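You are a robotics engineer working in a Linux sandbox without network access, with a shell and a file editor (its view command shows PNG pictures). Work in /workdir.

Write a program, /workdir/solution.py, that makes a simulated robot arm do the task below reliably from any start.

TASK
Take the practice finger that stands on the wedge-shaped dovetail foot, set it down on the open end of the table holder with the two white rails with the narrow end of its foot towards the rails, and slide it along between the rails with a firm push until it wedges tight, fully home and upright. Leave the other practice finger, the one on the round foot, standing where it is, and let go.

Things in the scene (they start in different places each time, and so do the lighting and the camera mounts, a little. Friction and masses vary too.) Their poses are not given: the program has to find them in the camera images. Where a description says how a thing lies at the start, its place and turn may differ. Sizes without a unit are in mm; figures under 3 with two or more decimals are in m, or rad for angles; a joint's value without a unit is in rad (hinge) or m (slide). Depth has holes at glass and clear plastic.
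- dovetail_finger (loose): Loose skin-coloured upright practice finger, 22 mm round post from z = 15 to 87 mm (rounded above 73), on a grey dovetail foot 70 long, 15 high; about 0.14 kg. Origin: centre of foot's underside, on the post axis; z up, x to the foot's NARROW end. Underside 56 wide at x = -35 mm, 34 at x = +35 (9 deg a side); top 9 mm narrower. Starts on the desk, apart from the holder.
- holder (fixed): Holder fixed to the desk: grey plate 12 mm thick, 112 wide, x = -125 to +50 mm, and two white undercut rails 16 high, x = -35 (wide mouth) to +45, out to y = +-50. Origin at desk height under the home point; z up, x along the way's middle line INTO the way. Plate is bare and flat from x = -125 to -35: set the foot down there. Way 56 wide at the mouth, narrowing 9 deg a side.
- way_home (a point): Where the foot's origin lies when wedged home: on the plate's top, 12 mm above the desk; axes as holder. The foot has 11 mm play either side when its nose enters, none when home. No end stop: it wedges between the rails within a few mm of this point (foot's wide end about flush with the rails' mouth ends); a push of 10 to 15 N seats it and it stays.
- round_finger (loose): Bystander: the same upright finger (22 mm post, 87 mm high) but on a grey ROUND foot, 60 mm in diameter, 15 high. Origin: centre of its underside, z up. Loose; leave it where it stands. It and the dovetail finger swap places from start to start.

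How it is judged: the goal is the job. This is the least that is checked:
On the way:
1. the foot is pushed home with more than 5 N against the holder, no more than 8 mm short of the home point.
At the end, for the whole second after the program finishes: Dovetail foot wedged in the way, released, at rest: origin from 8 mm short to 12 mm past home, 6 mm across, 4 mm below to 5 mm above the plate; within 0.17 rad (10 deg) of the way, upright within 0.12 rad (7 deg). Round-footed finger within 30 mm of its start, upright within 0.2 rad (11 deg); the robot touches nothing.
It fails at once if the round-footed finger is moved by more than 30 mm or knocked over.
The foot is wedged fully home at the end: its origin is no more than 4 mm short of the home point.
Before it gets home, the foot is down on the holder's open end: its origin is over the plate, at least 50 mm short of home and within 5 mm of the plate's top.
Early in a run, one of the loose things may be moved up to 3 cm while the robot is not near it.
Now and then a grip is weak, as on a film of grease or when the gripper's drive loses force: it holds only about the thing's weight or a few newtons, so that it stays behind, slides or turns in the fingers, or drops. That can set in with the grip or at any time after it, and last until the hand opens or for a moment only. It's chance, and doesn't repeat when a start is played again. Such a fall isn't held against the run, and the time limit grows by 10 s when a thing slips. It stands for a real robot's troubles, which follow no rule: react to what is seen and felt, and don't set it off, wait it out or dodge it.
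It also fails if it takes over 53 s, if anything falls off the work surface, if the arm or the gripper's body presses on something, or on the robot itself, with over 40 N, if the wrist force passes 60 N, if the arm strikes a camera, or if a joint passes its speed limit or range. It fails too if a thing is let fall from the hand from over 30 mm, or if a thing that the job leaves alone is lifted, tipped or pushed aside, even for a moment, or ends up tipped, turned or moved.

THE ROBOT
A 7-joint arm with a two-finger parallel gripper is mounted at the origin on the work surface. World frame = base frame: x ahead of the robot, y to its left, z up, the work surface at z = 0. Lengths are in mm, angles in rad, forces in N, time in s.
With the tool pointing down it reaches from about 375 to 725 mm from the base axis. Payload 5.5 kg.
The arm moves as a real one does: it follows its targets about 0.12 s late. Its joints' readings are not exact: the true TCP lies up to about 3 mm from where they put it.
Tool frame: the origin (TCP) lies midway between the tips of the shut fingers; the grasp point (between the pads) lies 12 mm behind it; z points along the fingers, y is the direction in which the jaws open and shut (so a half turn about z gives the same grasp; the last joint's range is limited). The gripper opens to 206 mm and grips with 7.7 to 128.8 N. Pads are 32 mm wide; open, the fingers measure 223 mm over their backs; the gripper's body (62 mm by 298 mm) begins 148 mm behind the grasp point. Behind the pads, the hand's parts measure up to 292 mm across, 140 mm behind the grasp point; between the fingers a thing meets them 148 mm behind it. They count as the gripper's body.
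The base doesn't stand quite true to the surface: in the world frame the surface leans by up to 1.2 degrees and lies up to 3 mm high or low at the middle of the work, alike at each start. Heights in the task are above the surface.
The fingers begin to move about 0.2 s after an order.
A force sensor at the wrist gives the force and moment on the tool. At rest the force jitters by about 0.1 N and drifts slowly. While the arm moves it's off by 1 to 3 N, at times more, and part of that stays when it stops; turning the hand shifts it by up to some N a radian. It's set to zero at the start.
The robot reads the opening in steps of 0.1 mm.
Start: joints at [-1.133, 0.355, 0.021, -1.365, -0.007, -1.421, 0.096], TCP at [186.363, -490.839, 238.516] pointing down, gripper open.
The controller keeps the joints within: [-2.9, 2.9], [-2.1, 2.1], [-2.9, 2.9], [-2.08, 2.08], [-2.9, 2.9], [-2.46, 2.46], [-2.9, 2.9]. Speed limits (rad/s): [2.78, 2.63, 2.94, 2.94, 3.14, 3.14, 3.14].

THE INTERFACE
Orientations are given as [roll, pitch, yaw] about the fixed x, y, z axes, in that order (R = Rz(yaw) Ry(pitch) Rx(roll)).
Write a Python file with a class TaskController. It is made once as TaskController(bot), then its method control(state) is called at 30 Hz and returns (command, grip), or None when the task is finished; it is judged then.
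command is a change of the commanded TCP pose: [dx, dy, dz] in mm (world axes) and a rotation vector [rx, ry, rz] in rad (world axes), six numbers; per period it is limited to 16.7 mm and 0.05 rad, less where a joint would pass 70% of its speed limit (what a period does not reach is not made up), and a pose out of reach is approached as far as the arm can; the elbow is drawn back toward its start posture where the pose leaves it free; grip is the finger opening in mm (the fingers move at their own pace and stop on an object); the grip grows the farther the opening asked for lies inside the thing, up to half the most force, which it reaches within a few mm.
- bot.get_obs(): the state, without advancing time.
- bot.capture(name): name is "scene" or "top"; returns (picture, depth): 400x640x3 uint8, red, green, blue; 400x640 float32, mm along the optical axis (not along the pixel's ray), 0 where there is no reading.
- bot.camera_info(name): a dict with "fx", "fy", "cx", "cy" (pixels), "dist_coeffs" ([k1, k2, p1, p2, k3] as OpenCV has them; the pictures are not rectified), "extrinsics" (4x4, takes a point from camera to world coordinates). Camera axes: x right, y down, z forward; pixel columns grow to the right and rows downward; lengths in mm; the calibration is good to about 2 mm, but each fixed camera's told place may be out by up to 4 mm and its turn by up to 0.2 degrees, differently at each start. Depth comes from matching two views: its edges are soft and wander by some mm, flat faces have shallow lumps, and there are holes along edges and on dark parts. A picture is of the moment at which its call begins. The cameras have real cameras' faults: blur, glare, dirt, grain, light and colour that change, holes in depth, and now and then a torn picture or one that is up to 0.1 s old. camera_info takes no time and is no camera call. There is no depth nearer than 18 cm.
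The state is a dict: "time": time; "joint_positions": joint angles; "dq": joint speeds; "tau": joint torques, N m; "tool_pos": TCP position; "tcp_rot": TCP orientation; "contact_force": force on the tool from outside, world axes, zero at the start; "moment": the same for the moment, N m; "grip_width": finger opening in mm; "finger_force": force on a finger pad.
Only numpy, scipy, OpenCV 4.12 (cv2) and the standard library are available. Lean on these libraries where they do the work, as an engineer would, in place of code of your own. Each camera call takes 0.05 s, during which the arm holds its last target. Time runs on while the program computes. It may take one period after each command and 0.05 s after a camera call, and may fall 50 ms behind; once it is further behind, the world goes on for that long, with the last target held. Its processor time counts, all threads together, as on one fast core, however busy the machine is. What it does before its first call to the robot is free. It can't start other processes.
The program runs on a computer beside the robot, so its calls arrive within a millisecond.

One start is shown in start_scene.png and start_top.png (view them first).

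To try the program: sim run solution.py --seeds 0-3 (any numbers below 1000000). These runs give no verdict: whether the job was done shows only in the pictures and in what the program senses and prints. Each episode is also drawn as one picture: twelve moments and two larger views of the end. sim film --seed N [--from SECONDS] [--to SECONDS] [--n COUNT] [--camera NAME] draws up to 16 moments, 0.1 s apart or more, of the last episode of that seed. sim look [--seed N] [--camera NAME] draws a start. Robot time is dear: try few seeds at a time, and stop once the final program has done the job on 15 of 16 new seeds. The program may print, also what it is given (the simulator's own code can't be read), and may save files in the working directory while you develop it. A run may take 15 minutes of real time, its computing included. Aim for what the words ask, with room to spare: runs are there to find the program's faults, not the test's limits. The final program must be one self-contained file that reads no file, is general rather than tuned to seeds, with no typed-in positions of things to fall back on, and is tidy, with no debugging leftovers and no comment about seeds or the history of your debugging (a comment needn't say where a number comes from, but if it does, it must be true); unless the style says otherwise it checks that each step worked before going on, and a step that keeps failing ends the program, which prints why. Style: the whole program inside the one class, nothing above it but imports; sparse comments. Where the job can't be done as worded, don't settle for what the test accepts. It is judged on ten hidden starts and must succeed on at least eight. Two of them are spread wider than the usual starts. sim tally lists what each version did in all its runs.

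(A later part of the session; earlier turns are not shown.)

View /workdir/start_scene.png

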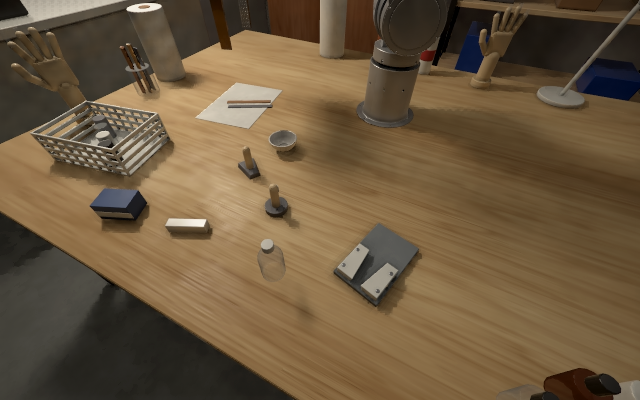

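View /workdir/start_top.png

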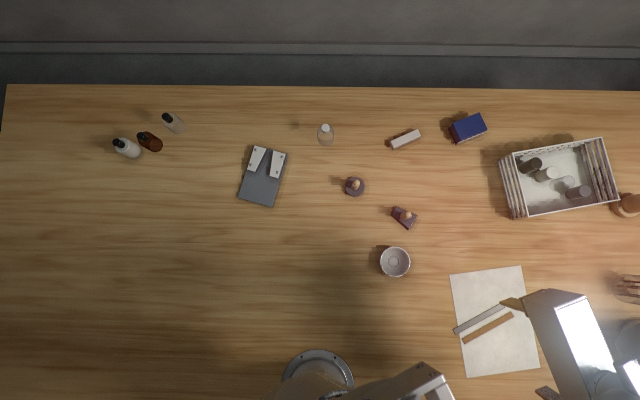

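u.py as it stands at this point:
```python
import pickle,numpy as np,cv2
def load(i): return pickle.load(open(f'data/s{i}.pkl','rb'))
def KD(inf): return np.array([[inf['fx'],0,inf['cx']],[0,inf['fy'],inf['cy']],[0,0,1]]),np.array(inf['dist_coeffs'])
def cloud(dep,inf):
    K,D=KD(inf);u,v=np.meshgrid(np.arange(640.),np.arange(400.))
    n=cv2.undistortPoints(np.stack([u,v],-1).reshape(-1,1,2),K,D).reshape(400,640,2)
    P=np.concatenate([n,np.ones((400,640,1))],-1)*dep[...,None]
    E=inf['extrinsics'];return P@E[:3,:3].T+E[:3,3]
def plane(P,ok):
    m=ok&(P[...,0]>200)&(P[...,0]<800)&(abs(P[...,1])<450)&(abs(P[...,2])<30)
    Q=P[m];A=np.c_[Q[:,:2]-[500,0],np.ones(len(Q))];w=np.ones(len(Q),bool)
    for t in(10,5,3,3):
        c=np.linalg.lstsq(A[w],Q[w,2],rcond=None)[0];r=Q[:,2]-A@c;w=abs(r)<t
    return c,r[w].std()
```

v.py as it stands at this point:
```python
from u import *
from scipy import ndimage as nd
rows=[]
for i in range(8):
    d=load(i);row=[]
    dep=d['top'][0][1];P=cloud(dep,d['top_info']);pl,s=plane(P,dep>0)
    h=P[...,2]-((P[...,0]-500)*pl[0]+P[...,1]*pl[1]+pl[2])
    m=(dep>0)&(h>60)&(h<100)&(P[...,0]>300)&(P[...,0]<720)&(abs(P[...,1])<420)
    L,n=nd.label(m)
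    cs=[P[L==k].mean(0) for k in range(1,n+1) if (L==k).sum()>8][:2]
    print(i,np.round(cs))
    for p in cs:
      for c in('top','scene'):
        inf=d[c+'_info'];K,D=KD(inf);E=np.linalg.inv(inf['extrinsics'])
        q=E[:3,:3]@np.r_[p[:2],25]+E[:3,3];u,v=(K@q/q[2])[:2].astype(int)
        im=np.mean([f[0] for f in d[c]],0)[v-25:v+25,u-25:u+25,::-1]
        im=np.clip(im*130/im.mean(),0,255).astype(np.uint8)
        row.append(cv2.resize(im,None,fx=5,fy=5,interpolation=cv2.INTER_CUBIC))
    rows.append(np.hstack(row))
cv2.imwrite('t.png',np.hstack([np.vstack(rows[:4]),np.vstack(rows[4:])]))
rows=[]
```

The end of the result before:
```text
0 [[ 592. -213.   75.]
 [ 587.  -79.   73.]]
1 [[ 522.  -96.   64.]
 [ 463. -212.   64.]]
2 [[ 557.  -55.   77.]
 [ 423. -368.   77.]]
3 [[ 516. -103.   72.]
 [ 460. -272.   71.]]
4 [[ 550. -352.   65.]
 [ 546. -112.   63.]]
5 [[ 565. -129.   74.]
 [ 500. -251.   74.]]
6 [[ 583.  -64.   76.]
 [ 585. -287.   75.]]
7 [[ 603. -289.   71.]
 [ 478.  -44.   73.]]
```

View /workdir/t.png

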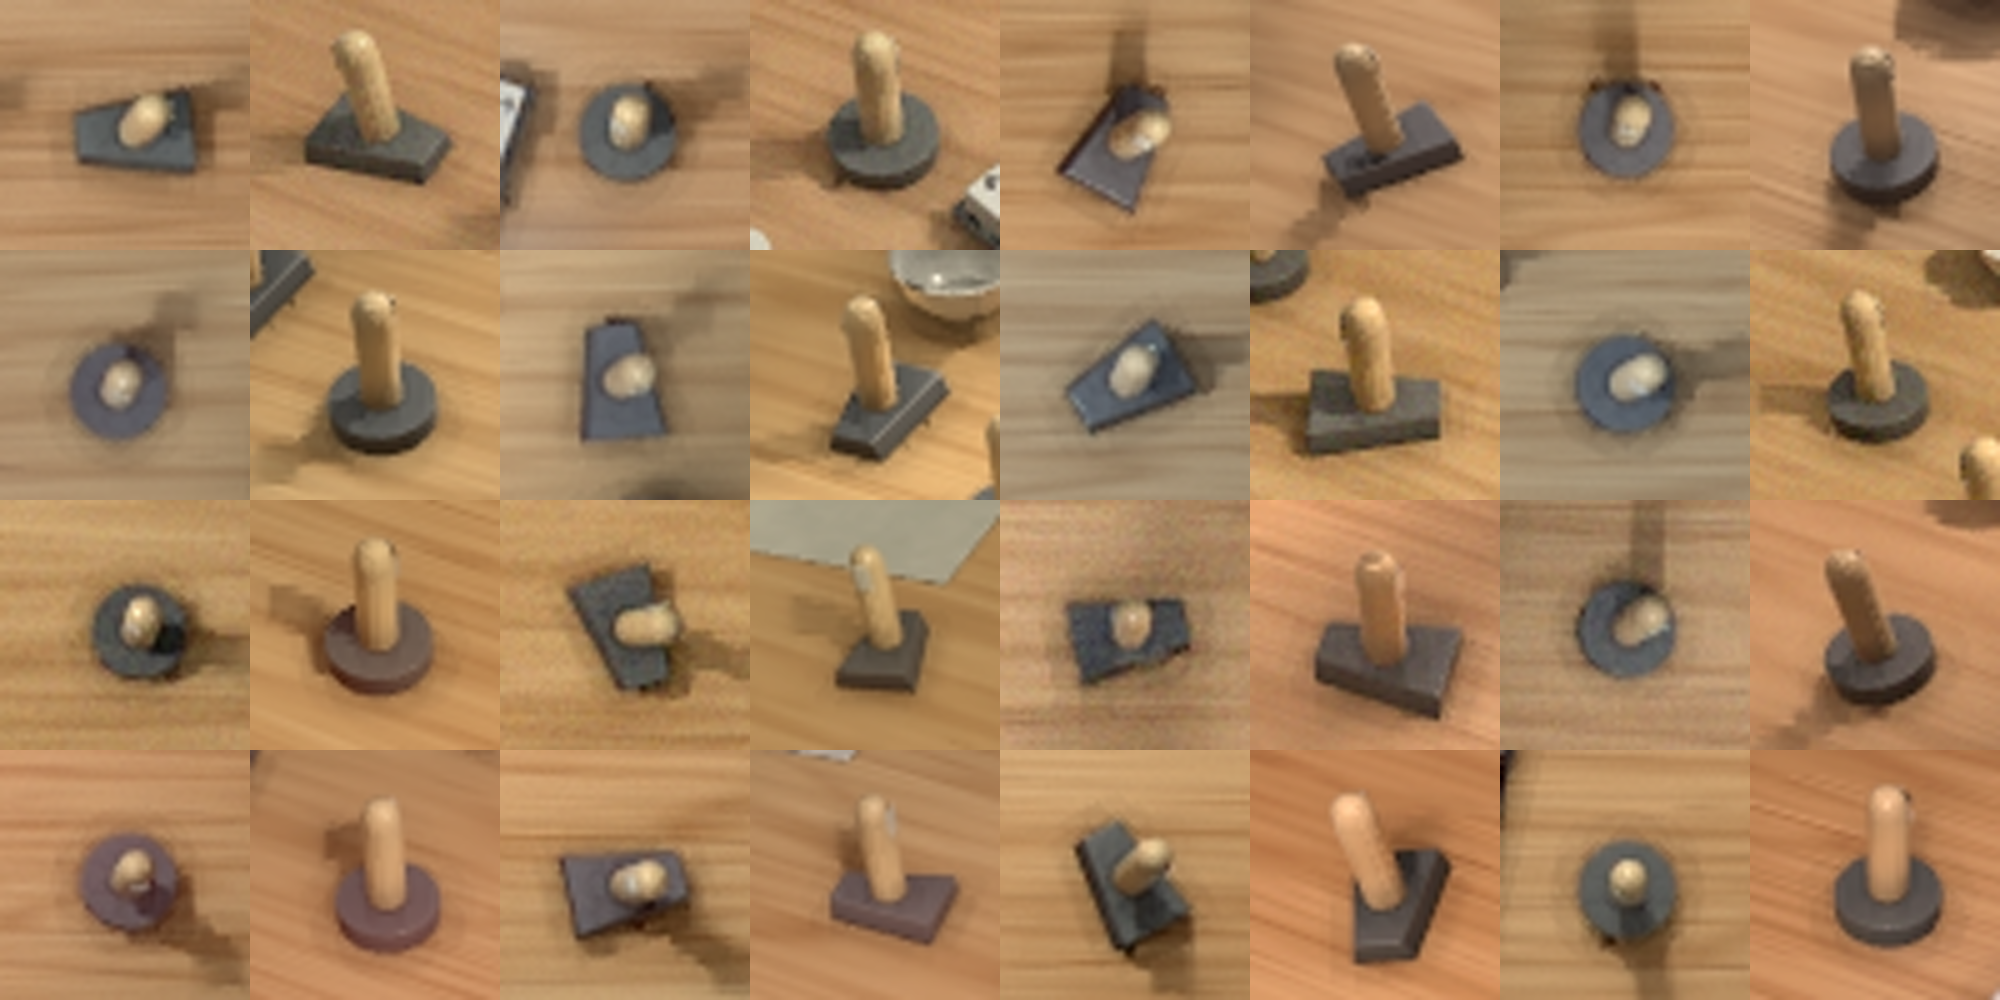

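```bash
cd /workdir; cat > probe.py <<'E'
import numpy as np, pickle
from scipy.spatial.transform import Rotation as R
class TaskController:
    def __init__(s, bot):
        s.bot=bot; s.g=s.run(); s.log=[]; s.shots=[]; s.grip=60
    def control(s, st):
        s.st=st
        r=next(s.g,None)
        if r is not None: s.log.append(np.r_[st['time'],st['tool_pos'],st['tcp_rot'],st['contact_force'],st['moment'],st['grip_width'],s.p,st['joint_positions']])
        return r
    def go(s,p,yaw,T):
        n=int(T*30);p0=s.p.copy();y0=s.y
        for i in range(1,n+1):
            u=i/n;u=u*u*(3-2*u);q=p0+(np.array(p)-p0)*u;y=y0+(yaw-y0)*u
            c=np.r_[q-s.p,0,0,y-s.y];s.p=q;s.y=y
            yield c,s.grip
        for i in range(20): yield np.zeros(6),s.grip
        print(s.st['time'],s.p,s.st['tool_pos'].round(2),s.st['tcp_rot'].round(3),s.st['contact_force'].round(2),s.st['moment'].round(3),s.st['joint_positions'].round(2),s.st['grip_width'])
        s.shots.append(dict(st=s.st,**{c:[s.bot.capture(c) for _ in range(2)] for c in('top','scene')}))
    def run(s):
        s.p=s.st['tool_pos'].copy();s.y=s.st['tcp_rot'][2]
        yield from s.go([450,-200,200],0,2)
        yield from s.go([450,330,200],0,2)
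        s.grip=22
        yield from s.go([450,330,45],0,1.5)
        yield from s.go([450,330,45],1.57,2)
        s.grip=70
        yield from s.go([450,330,45],1.57,.5)
        yield from s.go([450,330,200],1.57,1)
        yield from s.go([330,0,200],1.57,2)
        yield from s.go([760,-150,200],1.57,2.5)
        pickle.dump((np.array(s.log),s.shots),open('data/probe.pkl','wb'))
E
sim run probe.py --seeds 3; ls pics
cat > v.py <<'E'
from u import *
log,sh=pickle.load(open('data/probe.pkl','rb'))
cv2.imwrite('t.png',np.vstack([np.hstack([sh[i][c][0][0][...,::-1] for c in('top','scene')]) for i in(0,2,3,4)]))
E
python3 v.py
```

View /workdir/t.png

```text
seed 3: ran (21.73 s)
  peaks (forces smoothed over 0.04 s; joint_speed as a share of its limit): {'wrist_N': 3.1, 'joint_speed': 0.74}
  printed:
    2.6667 [ 450. -200.  200.] [ 450.48 -200.87  200.46] [ 3.141e+00 -1.000e-03  0.000e+00] [-1.14  0.11 -0.8 ] [-0.004  0.04  -0.012] [-0.48  0.26  0.2  -1.59 -0.05 -1.29 -0.27] 59.976
    5.5333 [450. 330. 200.] [450.4  329.27 200.45] [ 3.141e+00 -1.000e-03 -0.000e+00] [-0.68  0.1  -0.55] [-0.023  0.017  0.002] [ 0.52  0.39  0.29 -1.42 -0.11 -1.35  0.81] 59.976
    7.9 [450. 330.  45.] [450.15 329.65  45.34] [-3.141 -0.    -0.   ] [-1.04 -0.02 -0.32] [-0.013  0.019 -0.004] [ 0.65  0.55  0.1  -1.61 -0.07 -0.98  0.77] 22.05
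    10.7667 [450. 330.  45.] [451.1  330.25  47.76] [ 3.138e+00 -2.000e-03  1.570e+00] [-1.16 -1.15 -0.38] [-0.045 -0.013  0.012] [ 0.55  0.52  0.24 -1.65 -0.14 -0.98 -0.73] 22.05
    12.1333 [450. 330.  45.] [450.84 330.34  45.41] [ 3.14e+00 -2.00e-03  1.57e+00] [-1.4  -1.02 -0.85] [-0.064  0.002  0.012] [ 0.62  0.54  0.15 -1.62 -0.09 -0.98 -0.78] 69.972
    14.0 [450. 330. 200.] [449.25 329.1  200.72] [-3.141  0.     1.57 ] [-1.56 -0.99 -0.31] [-0.063  0.007  0.011] [ 0.64  0.42  0.12 -1.37 -0.05 -1.36 -0.81] 69.972
    16.8667 [330.   0. 200.] [330.06  -1.23 200.54] [ 3.141 -0.     1.568] [-1.7  -1.13 -0.63] [-0.064 -0.001  0.011] [ 0.39  0.01 -0.25 -1.9   0.   -1.23 -1.43] 69.972
    20.2333 [ 760. -150.  200.] [ 749.24 -145.78  198.52] [-3.138  0.     1.575] [-1.61 -1.05 -0.28] [-0.031 -0.005  0.01 ] [-0.31  0.96  0.9  -0.37 -0.75 -1.93 -1.58] 69.972
seed 3 drawn, picture: /workdir/pics/film_9_3.png
1 run
film_9_3.png
```

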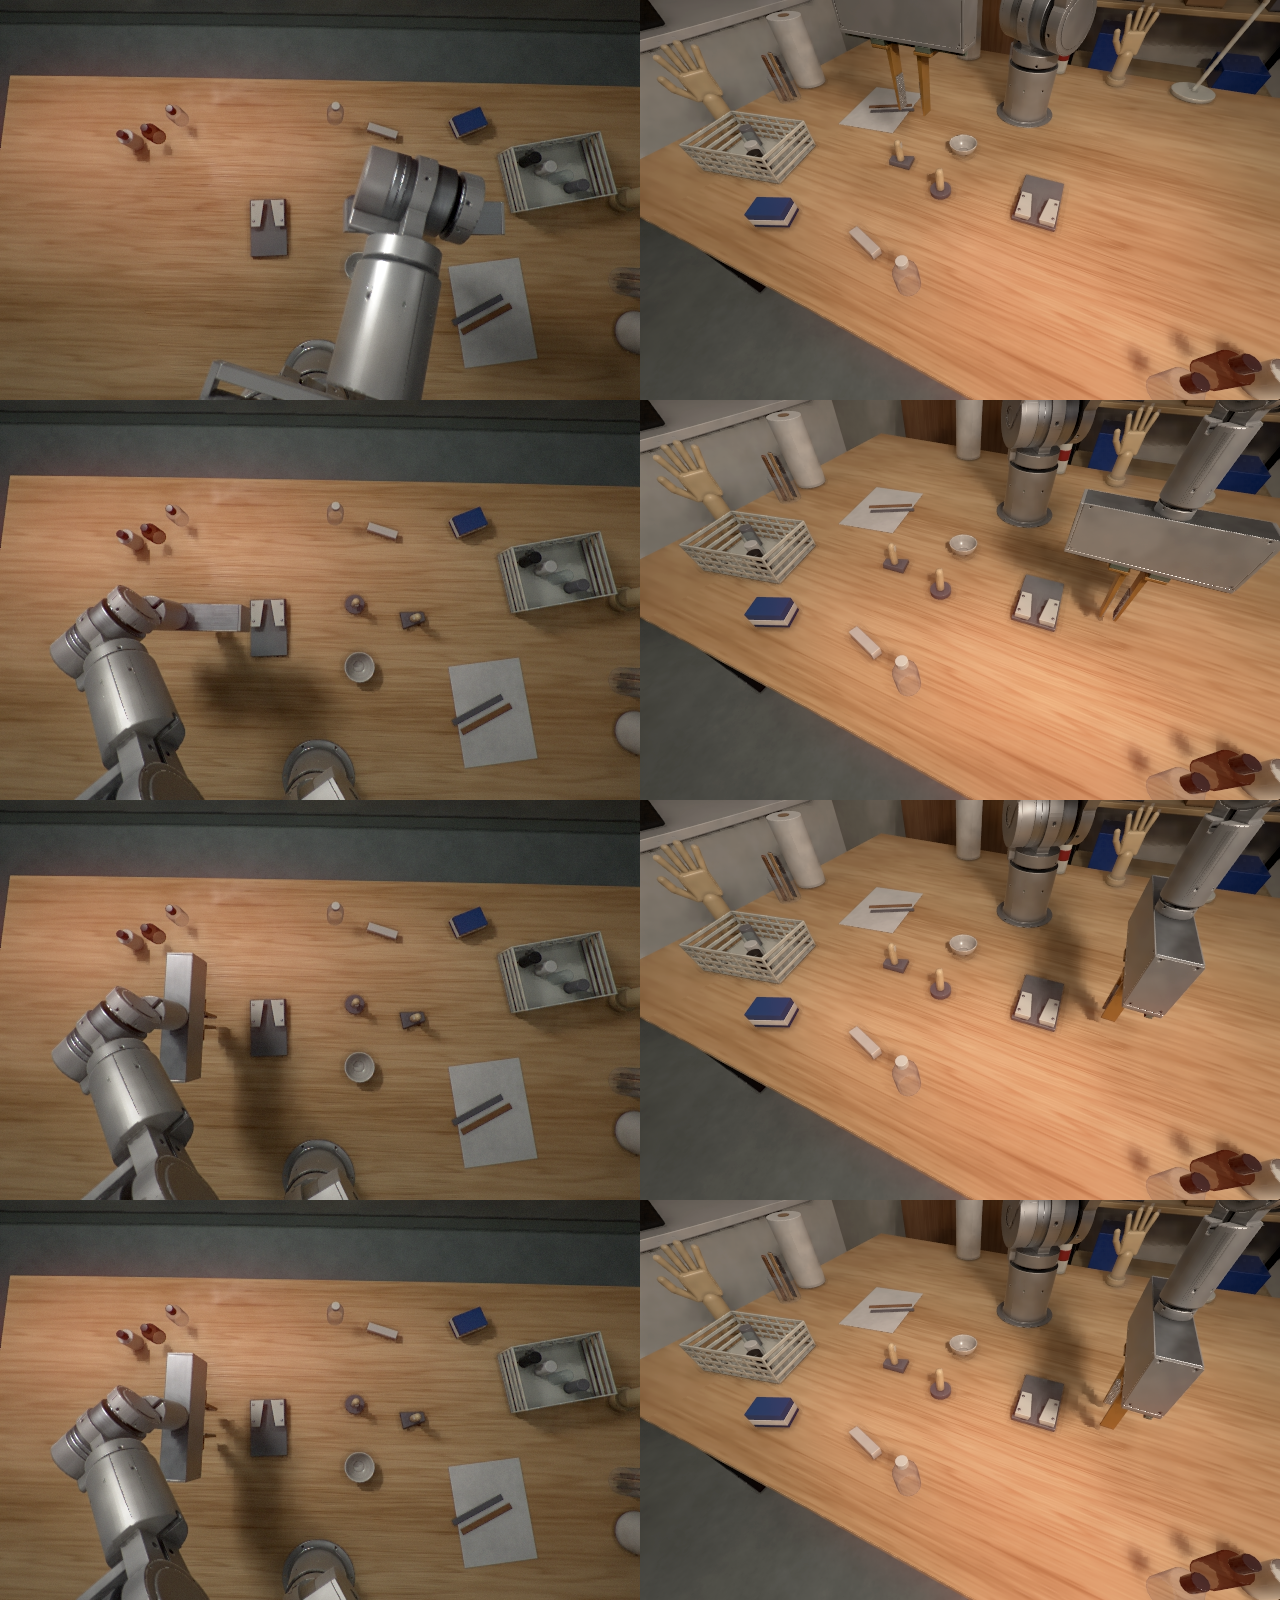

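```bash
cd /workdir; cat > perc.py <<'E'
import itertools
from types import SimpleNamespace

import cv2
import numpy as np
from scipy import ndimage, optimize, sparse
from scipy.sparse import csgraph
from scipy.spatial.transform import Rotation


class TaskController:
    """Poses are (x, y, z, yaw) in a frame that lies in the desk's surface; mm, rad, N, s."""

    PLATE_TOP, RAIL_TOP, FOOT_TOP, POST_TOP, POST_RADIUS = 12.0, 28.0, 15.0, 87.0, 11.0
    CELL, MAP_CORNER, MAP_SHAPE = 4.0, np.array([100.0, -760.0]), (200, 380)

    def __init__(self, bot):
        cv2.setNumThreads(1)
        self.bot = bot
        self.shapes = self._build_shapes()
        self.cameras = {name: self._build_camera(name) for name in ("top", "scene")}

    # ---- geometry

    @staticmethod
    def _wrap(angle):
        return (angle + np.pi) % (2 * np.pi) - np.pi

    @staticmethod
    def _turn(points, yaw):
        c, s = np.cos(yaw), np.sin(yaw)
        out = np.array(points, float)
        out[..., :2] = out[..., :2] @ np.array([[c, s], [-s, c]])
        return out

    def _compose(self, frame, local):
        return frame + self._turn(local, frame[3])

    def _relative(self, frame, pose):
        local = self._turn(pose - frame, -frame[3])
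        local[3] = self._wrap(local[3])
        return local

    def _build_shapes(self):
        """Each thing is a list of convex, evenly coloured parts, in painting order."""
        def ring(radius, z, count=12):
            a = np.linspace(0, 2 * np.pi, count, endpoint=False)
            return np.c_[radius * np.cos(a), radius * np.sin(a), np.full(count, z)]

        def block(bottom, top):
            return [np.vstack([bottom, top]), np.array(top, float)]

        def wedge(rear, nose, z):
            return [(-35, -rear, z), (-35, rear, z), (35, nose, z), (35, -nose, z)]

        def plate(z):
            return [(x, y, z) for x in (-125, 50) for y in (-56, 56)]

        def rail(side):
            top = [(-35, 23.2), (45, 10.5), (45, 50), (-35, 50)]
            bottom = [(-35, 28), (45, 15.3), (45, 50), (-35, 50)]
            return block([(x, side * y, self.PLATE_TOP) for x, y in bottom],
                         [(x, side * y, self.RAIL_TOP) for x, y in top])

        post = np.vstack([ring(11, 15), ring(11, 75), ring(8, 83), ring(3, 87)])
        left, right = rail(1), rail(-1)
        return {
            "dovetail": block(wedge(28, 17, 0), wedge(23.5, 12.5, self.FOOT_TOP)) + [post],
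            "round": block(ring(30, 0, 20), ring(30, self.FOOT_TOP, 20)) + [post],
            "holder": block(plate(0), plate(self.PLATE_TOP)) + [left[0], right[0], left[1], right[1]],
        }

    # ---- cameras

    def _build_camera(self, name):
        info = self.bot.camera_info(name)
        matrix = np.array([[info["fx"], 0, info["cx"]], [0, info["fy"], info["cy"]], [0, 0, 1]])
        pixels = np.dstack(np.meshgrid(np.arange(640.0), np.arange(400.0))).reshape(-1, 1, 2)
        flat = cv2.undistortPoints(pixels, matrix, np.asarray(info["dist_coeffs"])).reshape(400, 640, 2)
        rays = np.dstack([flat, np.ones((400, 640))]).astype(np.float32)
        return SimpleNamespace(name=name, focal=info["fx"], centre=matrix[:2, 2], rays=rays,
                               mount=np.array(info["extrinsics"]), plane=None)

    def _shoot(self, name):
        """The median of three frames, which drops a torn or stale one."""
        def median(a, b, c):
            return np.maximum(np.minimum(a, b), np.minimum(np.maximum(a, b), c))

        pictures, depths = zip(*[self.bot.capture(name) for _ in range(3)])
        return median(*pictures), median(*depths)

    @staticmethod
    def _cloud(camera, depth):
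        return cv2.transform(camera.rays * depth[..., None], camera.mount[:3])

    @staticmethod
    def _fit_plane(cloud):
        """Slopes and height (a, b, c) of the desk, z = a x + b y + c."""
        p = cloud[::3, ::3].reshape(-1, 3).astype(float)
        p = p[(p[:, 0] > 200) & (p[:, 0] < 800) & (abs(p[:, 1]) < 500) & (abs(p[:, 2]) < 35)]
        basis = np.c_[p[:, :2], np.ones(len(p))]
        keep = np.ones(len(p), bool)
        for band in (12, 7, 5, 4):
            plane = np.linalg.lstsq(basis[keep], p[keep, 2], rcond=None)[0]
            keep = abs(p[:, 2] - basis @ plane) < band
        return plane

    def _find_desk(self, shots):
        planes = [self._fit_plane(self._cloud(self.cameras[n], shots[n][1])) for n in ("top", "scene")]
        a, b, c = np.average(planes, axis=0, weights=(1, 2))
        self.desk_turn = Rotation.from_rotvec([b, -a, 0])
        self.desk_origin = np.array([0, 0, c])
        to_desk = np.eye(4)
        to_desk[:3, :3] = self.desk_turn.inv().as_matrix()
        to_desk[:3, 3] = -to_desk[:3, :3] @ self.desk_origin
        for name, camera in self.cameras.items():
            camera.mount = to_desk @ camera.mount
            camera.plane = self._fit_plane(self._cloud(camera, shots[name][1]))

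    def _view(self, name, shot=None):
        camera = self.cameras[name]
        picture, depth = shot or self._shoot(name)
        cloud = self._cloud(camera, depth)
        a, b, c = camera.plane.astype(np.float32)
        height = cloud[..., 2] - (a * cloud[..., 0] + b * cloud[..., 1] + c)
        height[depth <= 0] = np.nan
        return SimpleNamespace(camera=camera, picture=picture, xy=cloud[..., :2], height=height)

    # ---- fitting shapes to the pictures

    def _project(self, camera, points, pose):
        p = (self._turn(points, pose[3]) + pose[:3] - camera.mount[:3, 3]) @ camera.mount[:3, :3]
        return camera.focal * p[:, :2] / p[:, 2:]

    def _coverage(self, camera, points, pose, pixels):
        hull = self._project(camera, points, pose)
        hull = hull[cv2.convexHull(hull.astype(np.float32), returnPoints=False)[:, 0]]
        edges = np.roll(hull, -1, 0) - hull
        normals = edges[:, ::-1] * (1, -1) / (np.hypot(*edges.T)[:, None] + 1e-9)
        outside = (normals @ pixels - (normals * hull).sum(1)[:, None]).max(0)
        return 0.5 - 0.5 * np.tanh(outside / 0.8)

    def _patch(self, view, shape, pose, margin, ceiling=np.inf):
        """Colour features of the pixels round a thing, less those that show something above the ceiling."""
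        camera = view.camera
        outline = self._project(camera, np.vstack(self.shapes[shape]), pose) + camera.centre
        mask = np.zeros(view.height.shape, np.uint8)
        hull = cv2.convexHull(np.round(outline).astype(np.int32))
        cv2.fillConvexPoly(mask, hull, 1)
        cv2.polylines(mask, [hull], True, 1, 2 * margin)
        mask[cv2.dilate((view.height > ceiling).astype(np.uint8), np.ones((5, 5), np.uint8)) > 0] = 0
        index = np.nonzero(mask)
        r, g, b = view.picture[index].astype(float).T
        total = r + g + b
        total += 0.15 * np.median(total)
        # Warmth tells wood from grey whatever the shadows; brightness tells the greys apart.
        features = np.c_[6 * (r - b) / total, np.sqrt(total / np.median(total)) * self.LUM]
        return SimpleNamespace(camera=camera, index=index, features=features,
                               pixels=camera.focal * camera.rays[index][:, :2].T.astype(float))
    LUM=2.0

    def _misfit(self, patch, shape, pose):
        """What remains of the patch when each visible part is given its best colour."""
        free = np.ones(len(patch.features))
        layers = []
        for part in self.shapes[shape][::-1]:
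            layers.append(free * self._coverage(patch.camera, part, pose, patch.pixels))
            free = free - layers[-1]
        layers = np.array(layers + [free])
        colours = np.linalg.solve(layers @ layers.T + 1e-3 * np.eye(len(layers)), layers @ patch.features)
        return (patch.features - layers.T @ colours).ravel()

    def _refine(self, patch, shape, pose, steps=12):
        """The best (x, y, yaw) near a pose, and the share of the patch's variance left unexplained."""
        def moved(d):
            return pose + (d[0] - 100, d[1] - 100, 0, (d[2] - 100) / 30)

        fit = optimize.least_squares(lambda d: self._misfit(patch, shape, moved(d)), np.full(3, 100.0), method='lm',
                                     diff_step=1e-3, xtol=3e-4, ftol=1e-3, max_nfev=steps*4, x_scale=1.)
        return moved(fit.x), np.mean(fit.fun ** 2) / patch.features.var(0).mean()

    def _fit_finger(self, views, guess):
        """Per view, the fits as a round foot and as a dovetail foot of any yaw."""
        rounds, patches = [], []
        for view in views:
            pose, _ = self._refine(self._patch(view, "round", guess, 8), "round", guess, 6)
            patches.append(self._patch(view, "round", pose, 6))
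            rounds.append(self._refine(patches[-1], "round", pose, 4))
        yaws = np.linspace(0, 2 * np.pi, 24, endpoint=False)
        costs = sum(np.log([np.mean(self._misfit(p, "dovetail", np.r_[r[0][:3], yaw]) ** 2) for yaw in yaws])
                    for p, r in zip(patches, rounds))
        best = yaws[np.argmin(costs)]
        options = [[self._refine(p, "dovetail", np.r_[r[0][:3], best + flip]) for p, r in zip(patches, rounds)]
                   for flip in (0, np.pi, np.pi/2, -np.pi/2)]
        return rounds, options

    # ---- finding things by height

    def _cell(self, xy):
        return np.round((xy - self.MAP_CORNER) / self.CELL).astype(int)

    def _height_map(self, view, ceiling=135):
        height = cv2.medianBlur(np.nan_to_num(view.height), 3)
        valid = np.isfinite(view.height) & (abs(height - view.height) < 8) & (view.height < ceiling)
        cells = self._cell(view.xy[valid])
        inside = ((cells >= 0) & (cells < self.MAP_SHAPE)).all(1)
        grid = np.zeros(self.MAP_SHAPE, np.float32)
        np.maximum.at(grid, tuple(cells[inside].T), height[valid][inside])
        return grid

    def _find_posts(self, grid):
        labels, _ = ndimage.label(ndimage.binary_dilation(grid > 55))
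        posts = []
        for number, box in enumerate(ndimage.find_objects(labels), 1):
            cells = np.argwhere((labels[box] == number) & (grid[box] > 55)) + [s.start for s in box]
            xy = self.MAP_CORNER + self.CELL * cells.mean(0)
            if (len(cells) >= 5 and np.ptp(cells, axis=0).max() * self.CELL < 50
                    and 65 < grid[tuple(cells.T)].max() < 100 and 280 < np.hypot(*xy) < 800):
                posts.append(xy)
        return posts

    def _find_holder(self, grid):
        half = 29
        offsets = np.dstack(np.mgrid[-half:half + 1, -half:half + 1]) * self.CELL
        grid = np.minimum(grid, 40)
        best = (-1, None)
        for yaw in np.linspace(-np.pi, np.pi, 48, endpoint=False):
            x, y = np.moveaxis(self._turn(offsets, -yaw) - (37.5, 0), -1, 0)
            plate = (x > -125) & (x < 50) & (abs(y) < 56)
            rails = (x > -35) & (x < 45) & (abs(y) < 50) & (abs(y) > 17.7 - 0.158 * x)
            template = np.float32(np.where(rails, self.RAIL_TOP, self.PLATE_TOP * plate))
            inner = np.float32(ndimage.binary_dilation(plate, iterations=3))
            error = cv2.matchTemplate(grid**2, inner, cv2.TM_CCORR) - 2 * cv2.matchTemplate(grid, template, cv2.TM_CCORR)
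            low, _, at, _ = cv2.minMaxLoc(error)
            score = -low / (template ** 2).sum()
            if score > best[0]:
                centre = self.MAP_CORNER + self.CELL * (np.array(at[::-1]) + half)
                best = score, self._compose(np.r_[centre, 0, yaw], (37.5, 0, 0, 0))
        return best
E
cat > t1.py <<'E'
from u import *
import time,sys
from perc import *
np.set_printoptions(precision=2,suppress=True,linewidth=200)
class Bot:
    def __init__(s,d): s.d=d;s.n=0
    def camera_info(s,n): return s.d[n+'_info']
    def capture(s,n): s.n+=1; return s.d[n][s.n%len(s.d[n])]
def draw(c,v,shape,pose,R=25,Z=5):
    cam=v.camera
    ctr=(c._project(cam,np.vstack(c.shapes[shape]),pose).mean(0)+cam.centre).astype(int)
    im=v.picture[ctr[1]-R:ctr[1]+R,ctr[0]-R:ctr[0]+R,::-1].astype(float)
    im=cv2.resize(np.clip(im*130/im.mean(),0,255).astype(np.uint8),None,fx=Z,fy=Z,interpolation=cv2.INTER_CUBIC)
    for part in c.shapes[shape]:
        p=(c._project(cam,part,pose)+cam.centre-ctr+R+.5)*Z-.5
        cv2.polylines(im,[cv2.convexHull(p.round().astype(np.int32))],True,(0,255,0),1)
    return im
if __name__=='__main__':
  rows=[];maps=[]
  for i in range(8):
    c=TaskController(Bot(load(i)));t=time.process_time()
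    if len(sys.argv)>1:c.LUM=float(sys.argv[1])
    shots={n:c._shoot(n) for n in c.cameras};c._find_desk(shots)
    V=[c._view(n,shots[n]) for n in c.cameras];G=[c._height_map(v) for v in V];t1=time.process_time()
    g=np.maximum(*G);maps.append(cv2.applyColorMap(np.clip(g*2.5,0,255).astype(np.uint8),cv2.COLORMAP_TURBO)[::-1,::-1])
    sc,h=c._find_holder(g);t2=time.process_time();print(i,'holder',round(sc,2),h)
    row=[]
    for v in V:
        p,e=c._refine(c._patch(v,'holder',h,8,45),'holder',h);p,e=c._refine(c._patch(v,'holder',p,4,45),'holder',p);print('   ',p[:2],np.degrees(p[3]).round(1),round(e,3));row.append(draw(c,v,'holder',p,50,3))
    t3=time.process_time()
    best=None
    for xy in c._find_posts(g):
        r,o=c._fit_finger(V,np.r_[xy,0,0])
        es=[sum(f[1] for f in k) for k in o];k=o[np.argmin(es)]
        print('  post',xy,'round',np.array([f[1] for f in r]),'dove',np.array([f[1] for f in k]),np.array(es),[np.r_[f[0][:2],np.degrees(f[0][3])] for f in k])
        q=min(es)/sum(f[1] for f in r)
        if best is None or q<best[0]:best=q,k
    row+=[draw(c,v,'dovetail',f[0],25,6) for v,f in zip(V,best[1])]
    print('  t',np.diff([t,t1,t2,t3,time.process_time()]))
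    rows.append(np.hstack(row))
  cv2.imwrite('t.png',np.hstack([np.vstack(rows[:4]),np.vstack(rows[4:])]))
  cv2.imwrite('s.png',cv2.resize(np.hstack([np.vstack(maps[:4]),np.vstack(maps[4:])]),None,fx=2,fy=2,interpolation=0))
E
OMP_NUM_THREADS=1 OPENBLAS_NUM_THREADS=1 python3 t1.py
```

View /workdir/t.png

View /workdir/s.png

```text
0 holder 0.91 [582.65  45.65   0.    -0.39]
    [584.28  45.65] -19.2 0.166
    [581.76  45.24] -19.5 0.112
  post [584.43 -77.57] round [0.17 0.21] dove [0.58 0.48] [1.06 1.09 1.16 1.09] [array([586.18, -78.91, 284.52]), array([586.02, -80.63, 292.73])]
  post [ 590.88 -217.76] round [0.55 0.51] dove [0.13 0.16] [0.29 0.68 0.29 0.45] [array([ 590.79, -216.57,   92.45]), array([ 588.65, -217.74,   91.97])]
  t [0.08 0.11 0.09 0.54]
1 holder 0.89 [508.22 245.71   0.     0.26]
    [505.06 250.64] 18.4 0.124
    [508.62 244.36] 18.2 0.172
  post [ 464.71 -213.57] round [0.53 0.5 ] dove [0.1  0.27] [0.38 0.74 0.49 1.06] [array([ 462.21, -208.51,    3.65]), array([ 462.93, -215.06,    3.83])]
  post [519.5  -95.17] round [0.12 0.15] dove [0.54 0.42] [0.97 0.96 0.97 1.04] [array([519.59, -93.88, 299.84]), array([522.4 , -99.2 , 298.38])]
  t [0.08 0.11 0.11 0.5 ]
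2 holder 0.91 [680.22 178.29   0.    -0.26]
    [682.8  179.85] -15.9 0.159
    [678.71 181.67] -16.3 0.112
  post [ 421.6 -372.4] round [0.48 0.74] dove [0.21 0.64] [0.84 1.13 1.53 1.49] [array([ 423.47, -371.49,  198.56]), array([ 421.6 , -364.77,  199.74])]
  post [552.31 -57.69] round [0.24 0.3 ] dove [0.56 0.59] [1.15 1.16 1.24 1.19] [array([558.39, -58.78,  63.12]), array([551.32, -57.48,  62.47])]
  t [0.07 0.1  0.1  0.48]
3 holder 0.89 [477.18 168.89   0.     0.13]
    [476.9  165.78] 4.1 0.22
    [478.72 168.27] 3.7 0.169
  post [ 455.87 -274.67] round [0.68 0.41] dove [0.28 0.19] [0.47 0.81 0.95 1.3 ] [array([ 456.65, -273.59,  282.36]), array([ 456.73, -269.87,  281.89])]
  post [517.2  -98.27] round [0.29 0.22] dove [0.61 0.49] [1.11 1.12 1.16 1.1 ] [array([ 511.78, -100.39,  165.71]), array([ 510.59, -100.97,  195.95])]
  t [0.09 0.07 0.07 0.31]
4 holder 0.91 [660.22 266.29   0.    -0.26]
    [657.64 264.58] -16.8 0.061
    [656.27 267.66] -16.8 0.147
  post [ 547.56 -350.96] round [0.61 0.38] dove [0.19 0.13] [0.31 0.69 1.38 0.72] [array([ 544.19, -352.92,  331.67]), array([ 545.51, -355.86,  331.93])]
  post [ 548.83 -108.55] round [0.14 0.16] dove [0.54 0.41] [0.99 0.98 0.95 1.03] [array([ 544.42, -112.31,  227.59]), array([ 541.74, -113.75,  219.74])]
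  t [0.06 0.08 0.07 0.35]
5 holder 0.92 [597.18 299.11   0.    -0.13]
    [593.53 300.67] -8.4 0.098
    [596.42 300.69] -8.3 0.17
  post [ 499.03 -252.86] round [0.11 0.26] dove [0.49 0.5 ] [1.02 0.99 1.04 1.02] [array([ 497.77, -251.93,  225.51]), array([ 499.09, -257.86,  226.75])]
  post [ 569.58 -128.24] round [0.57 0.5 ] dove [0.14 0.25] [0.39 0.81 1.61 0.39] [array([ 567.46, -127.91,  119.22]), array([ 571.89, -128.27,  118.4 ])]
  t [0.1  0.07 0.07 0.24]
6 holder 0.91 [585.18 235.11   0.    -0.13]
    [579.57 231.96] -4.8 0.077
    [584.62 234.45] -4.8 0.17
  post [ 588.   -290.17] round [0.15 0.15] dove [0.49 0.39] [0.89 0.96 0.97 1.02] [array([ 584.2 , -290.35,  213.91]), array([ 588.61, -291.37,  217.61])]
  post [585.2 -61.2] round [0.54 0.41] dove [0.09 0.12] [0.22 0.67 0.22 1.49] [array([581.84, -62.97, 282.13]), array([587.33, -60.28, 281.97])]
  t [0.08 0.1  0.09 0.36]
7 holder 0.9 [545.18  91.11   0.    -0.13]
    [544.41  89.  ] -10.5 0.127
    [548.18  91.29] -11.2 0.051
  post [478.34 -41.1 ] round [0.16 0.09] dove [0.56 0.39] [0.95 0.97 0.94 0.95] [array([480.28, -42.75, 361.39]), array([479.38, -38.79, 377.33])]
  post [ 604.4  -287.07] round [0.55 0.45] dove [0.25 0.14] [0.39 0.79 0.57 0.92] [array([ 604.56, -289.21,   29.79]), array([ 605.5 , -287.27,   29.69])]
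  t [0.08 0.11 0.11 0.47]
```

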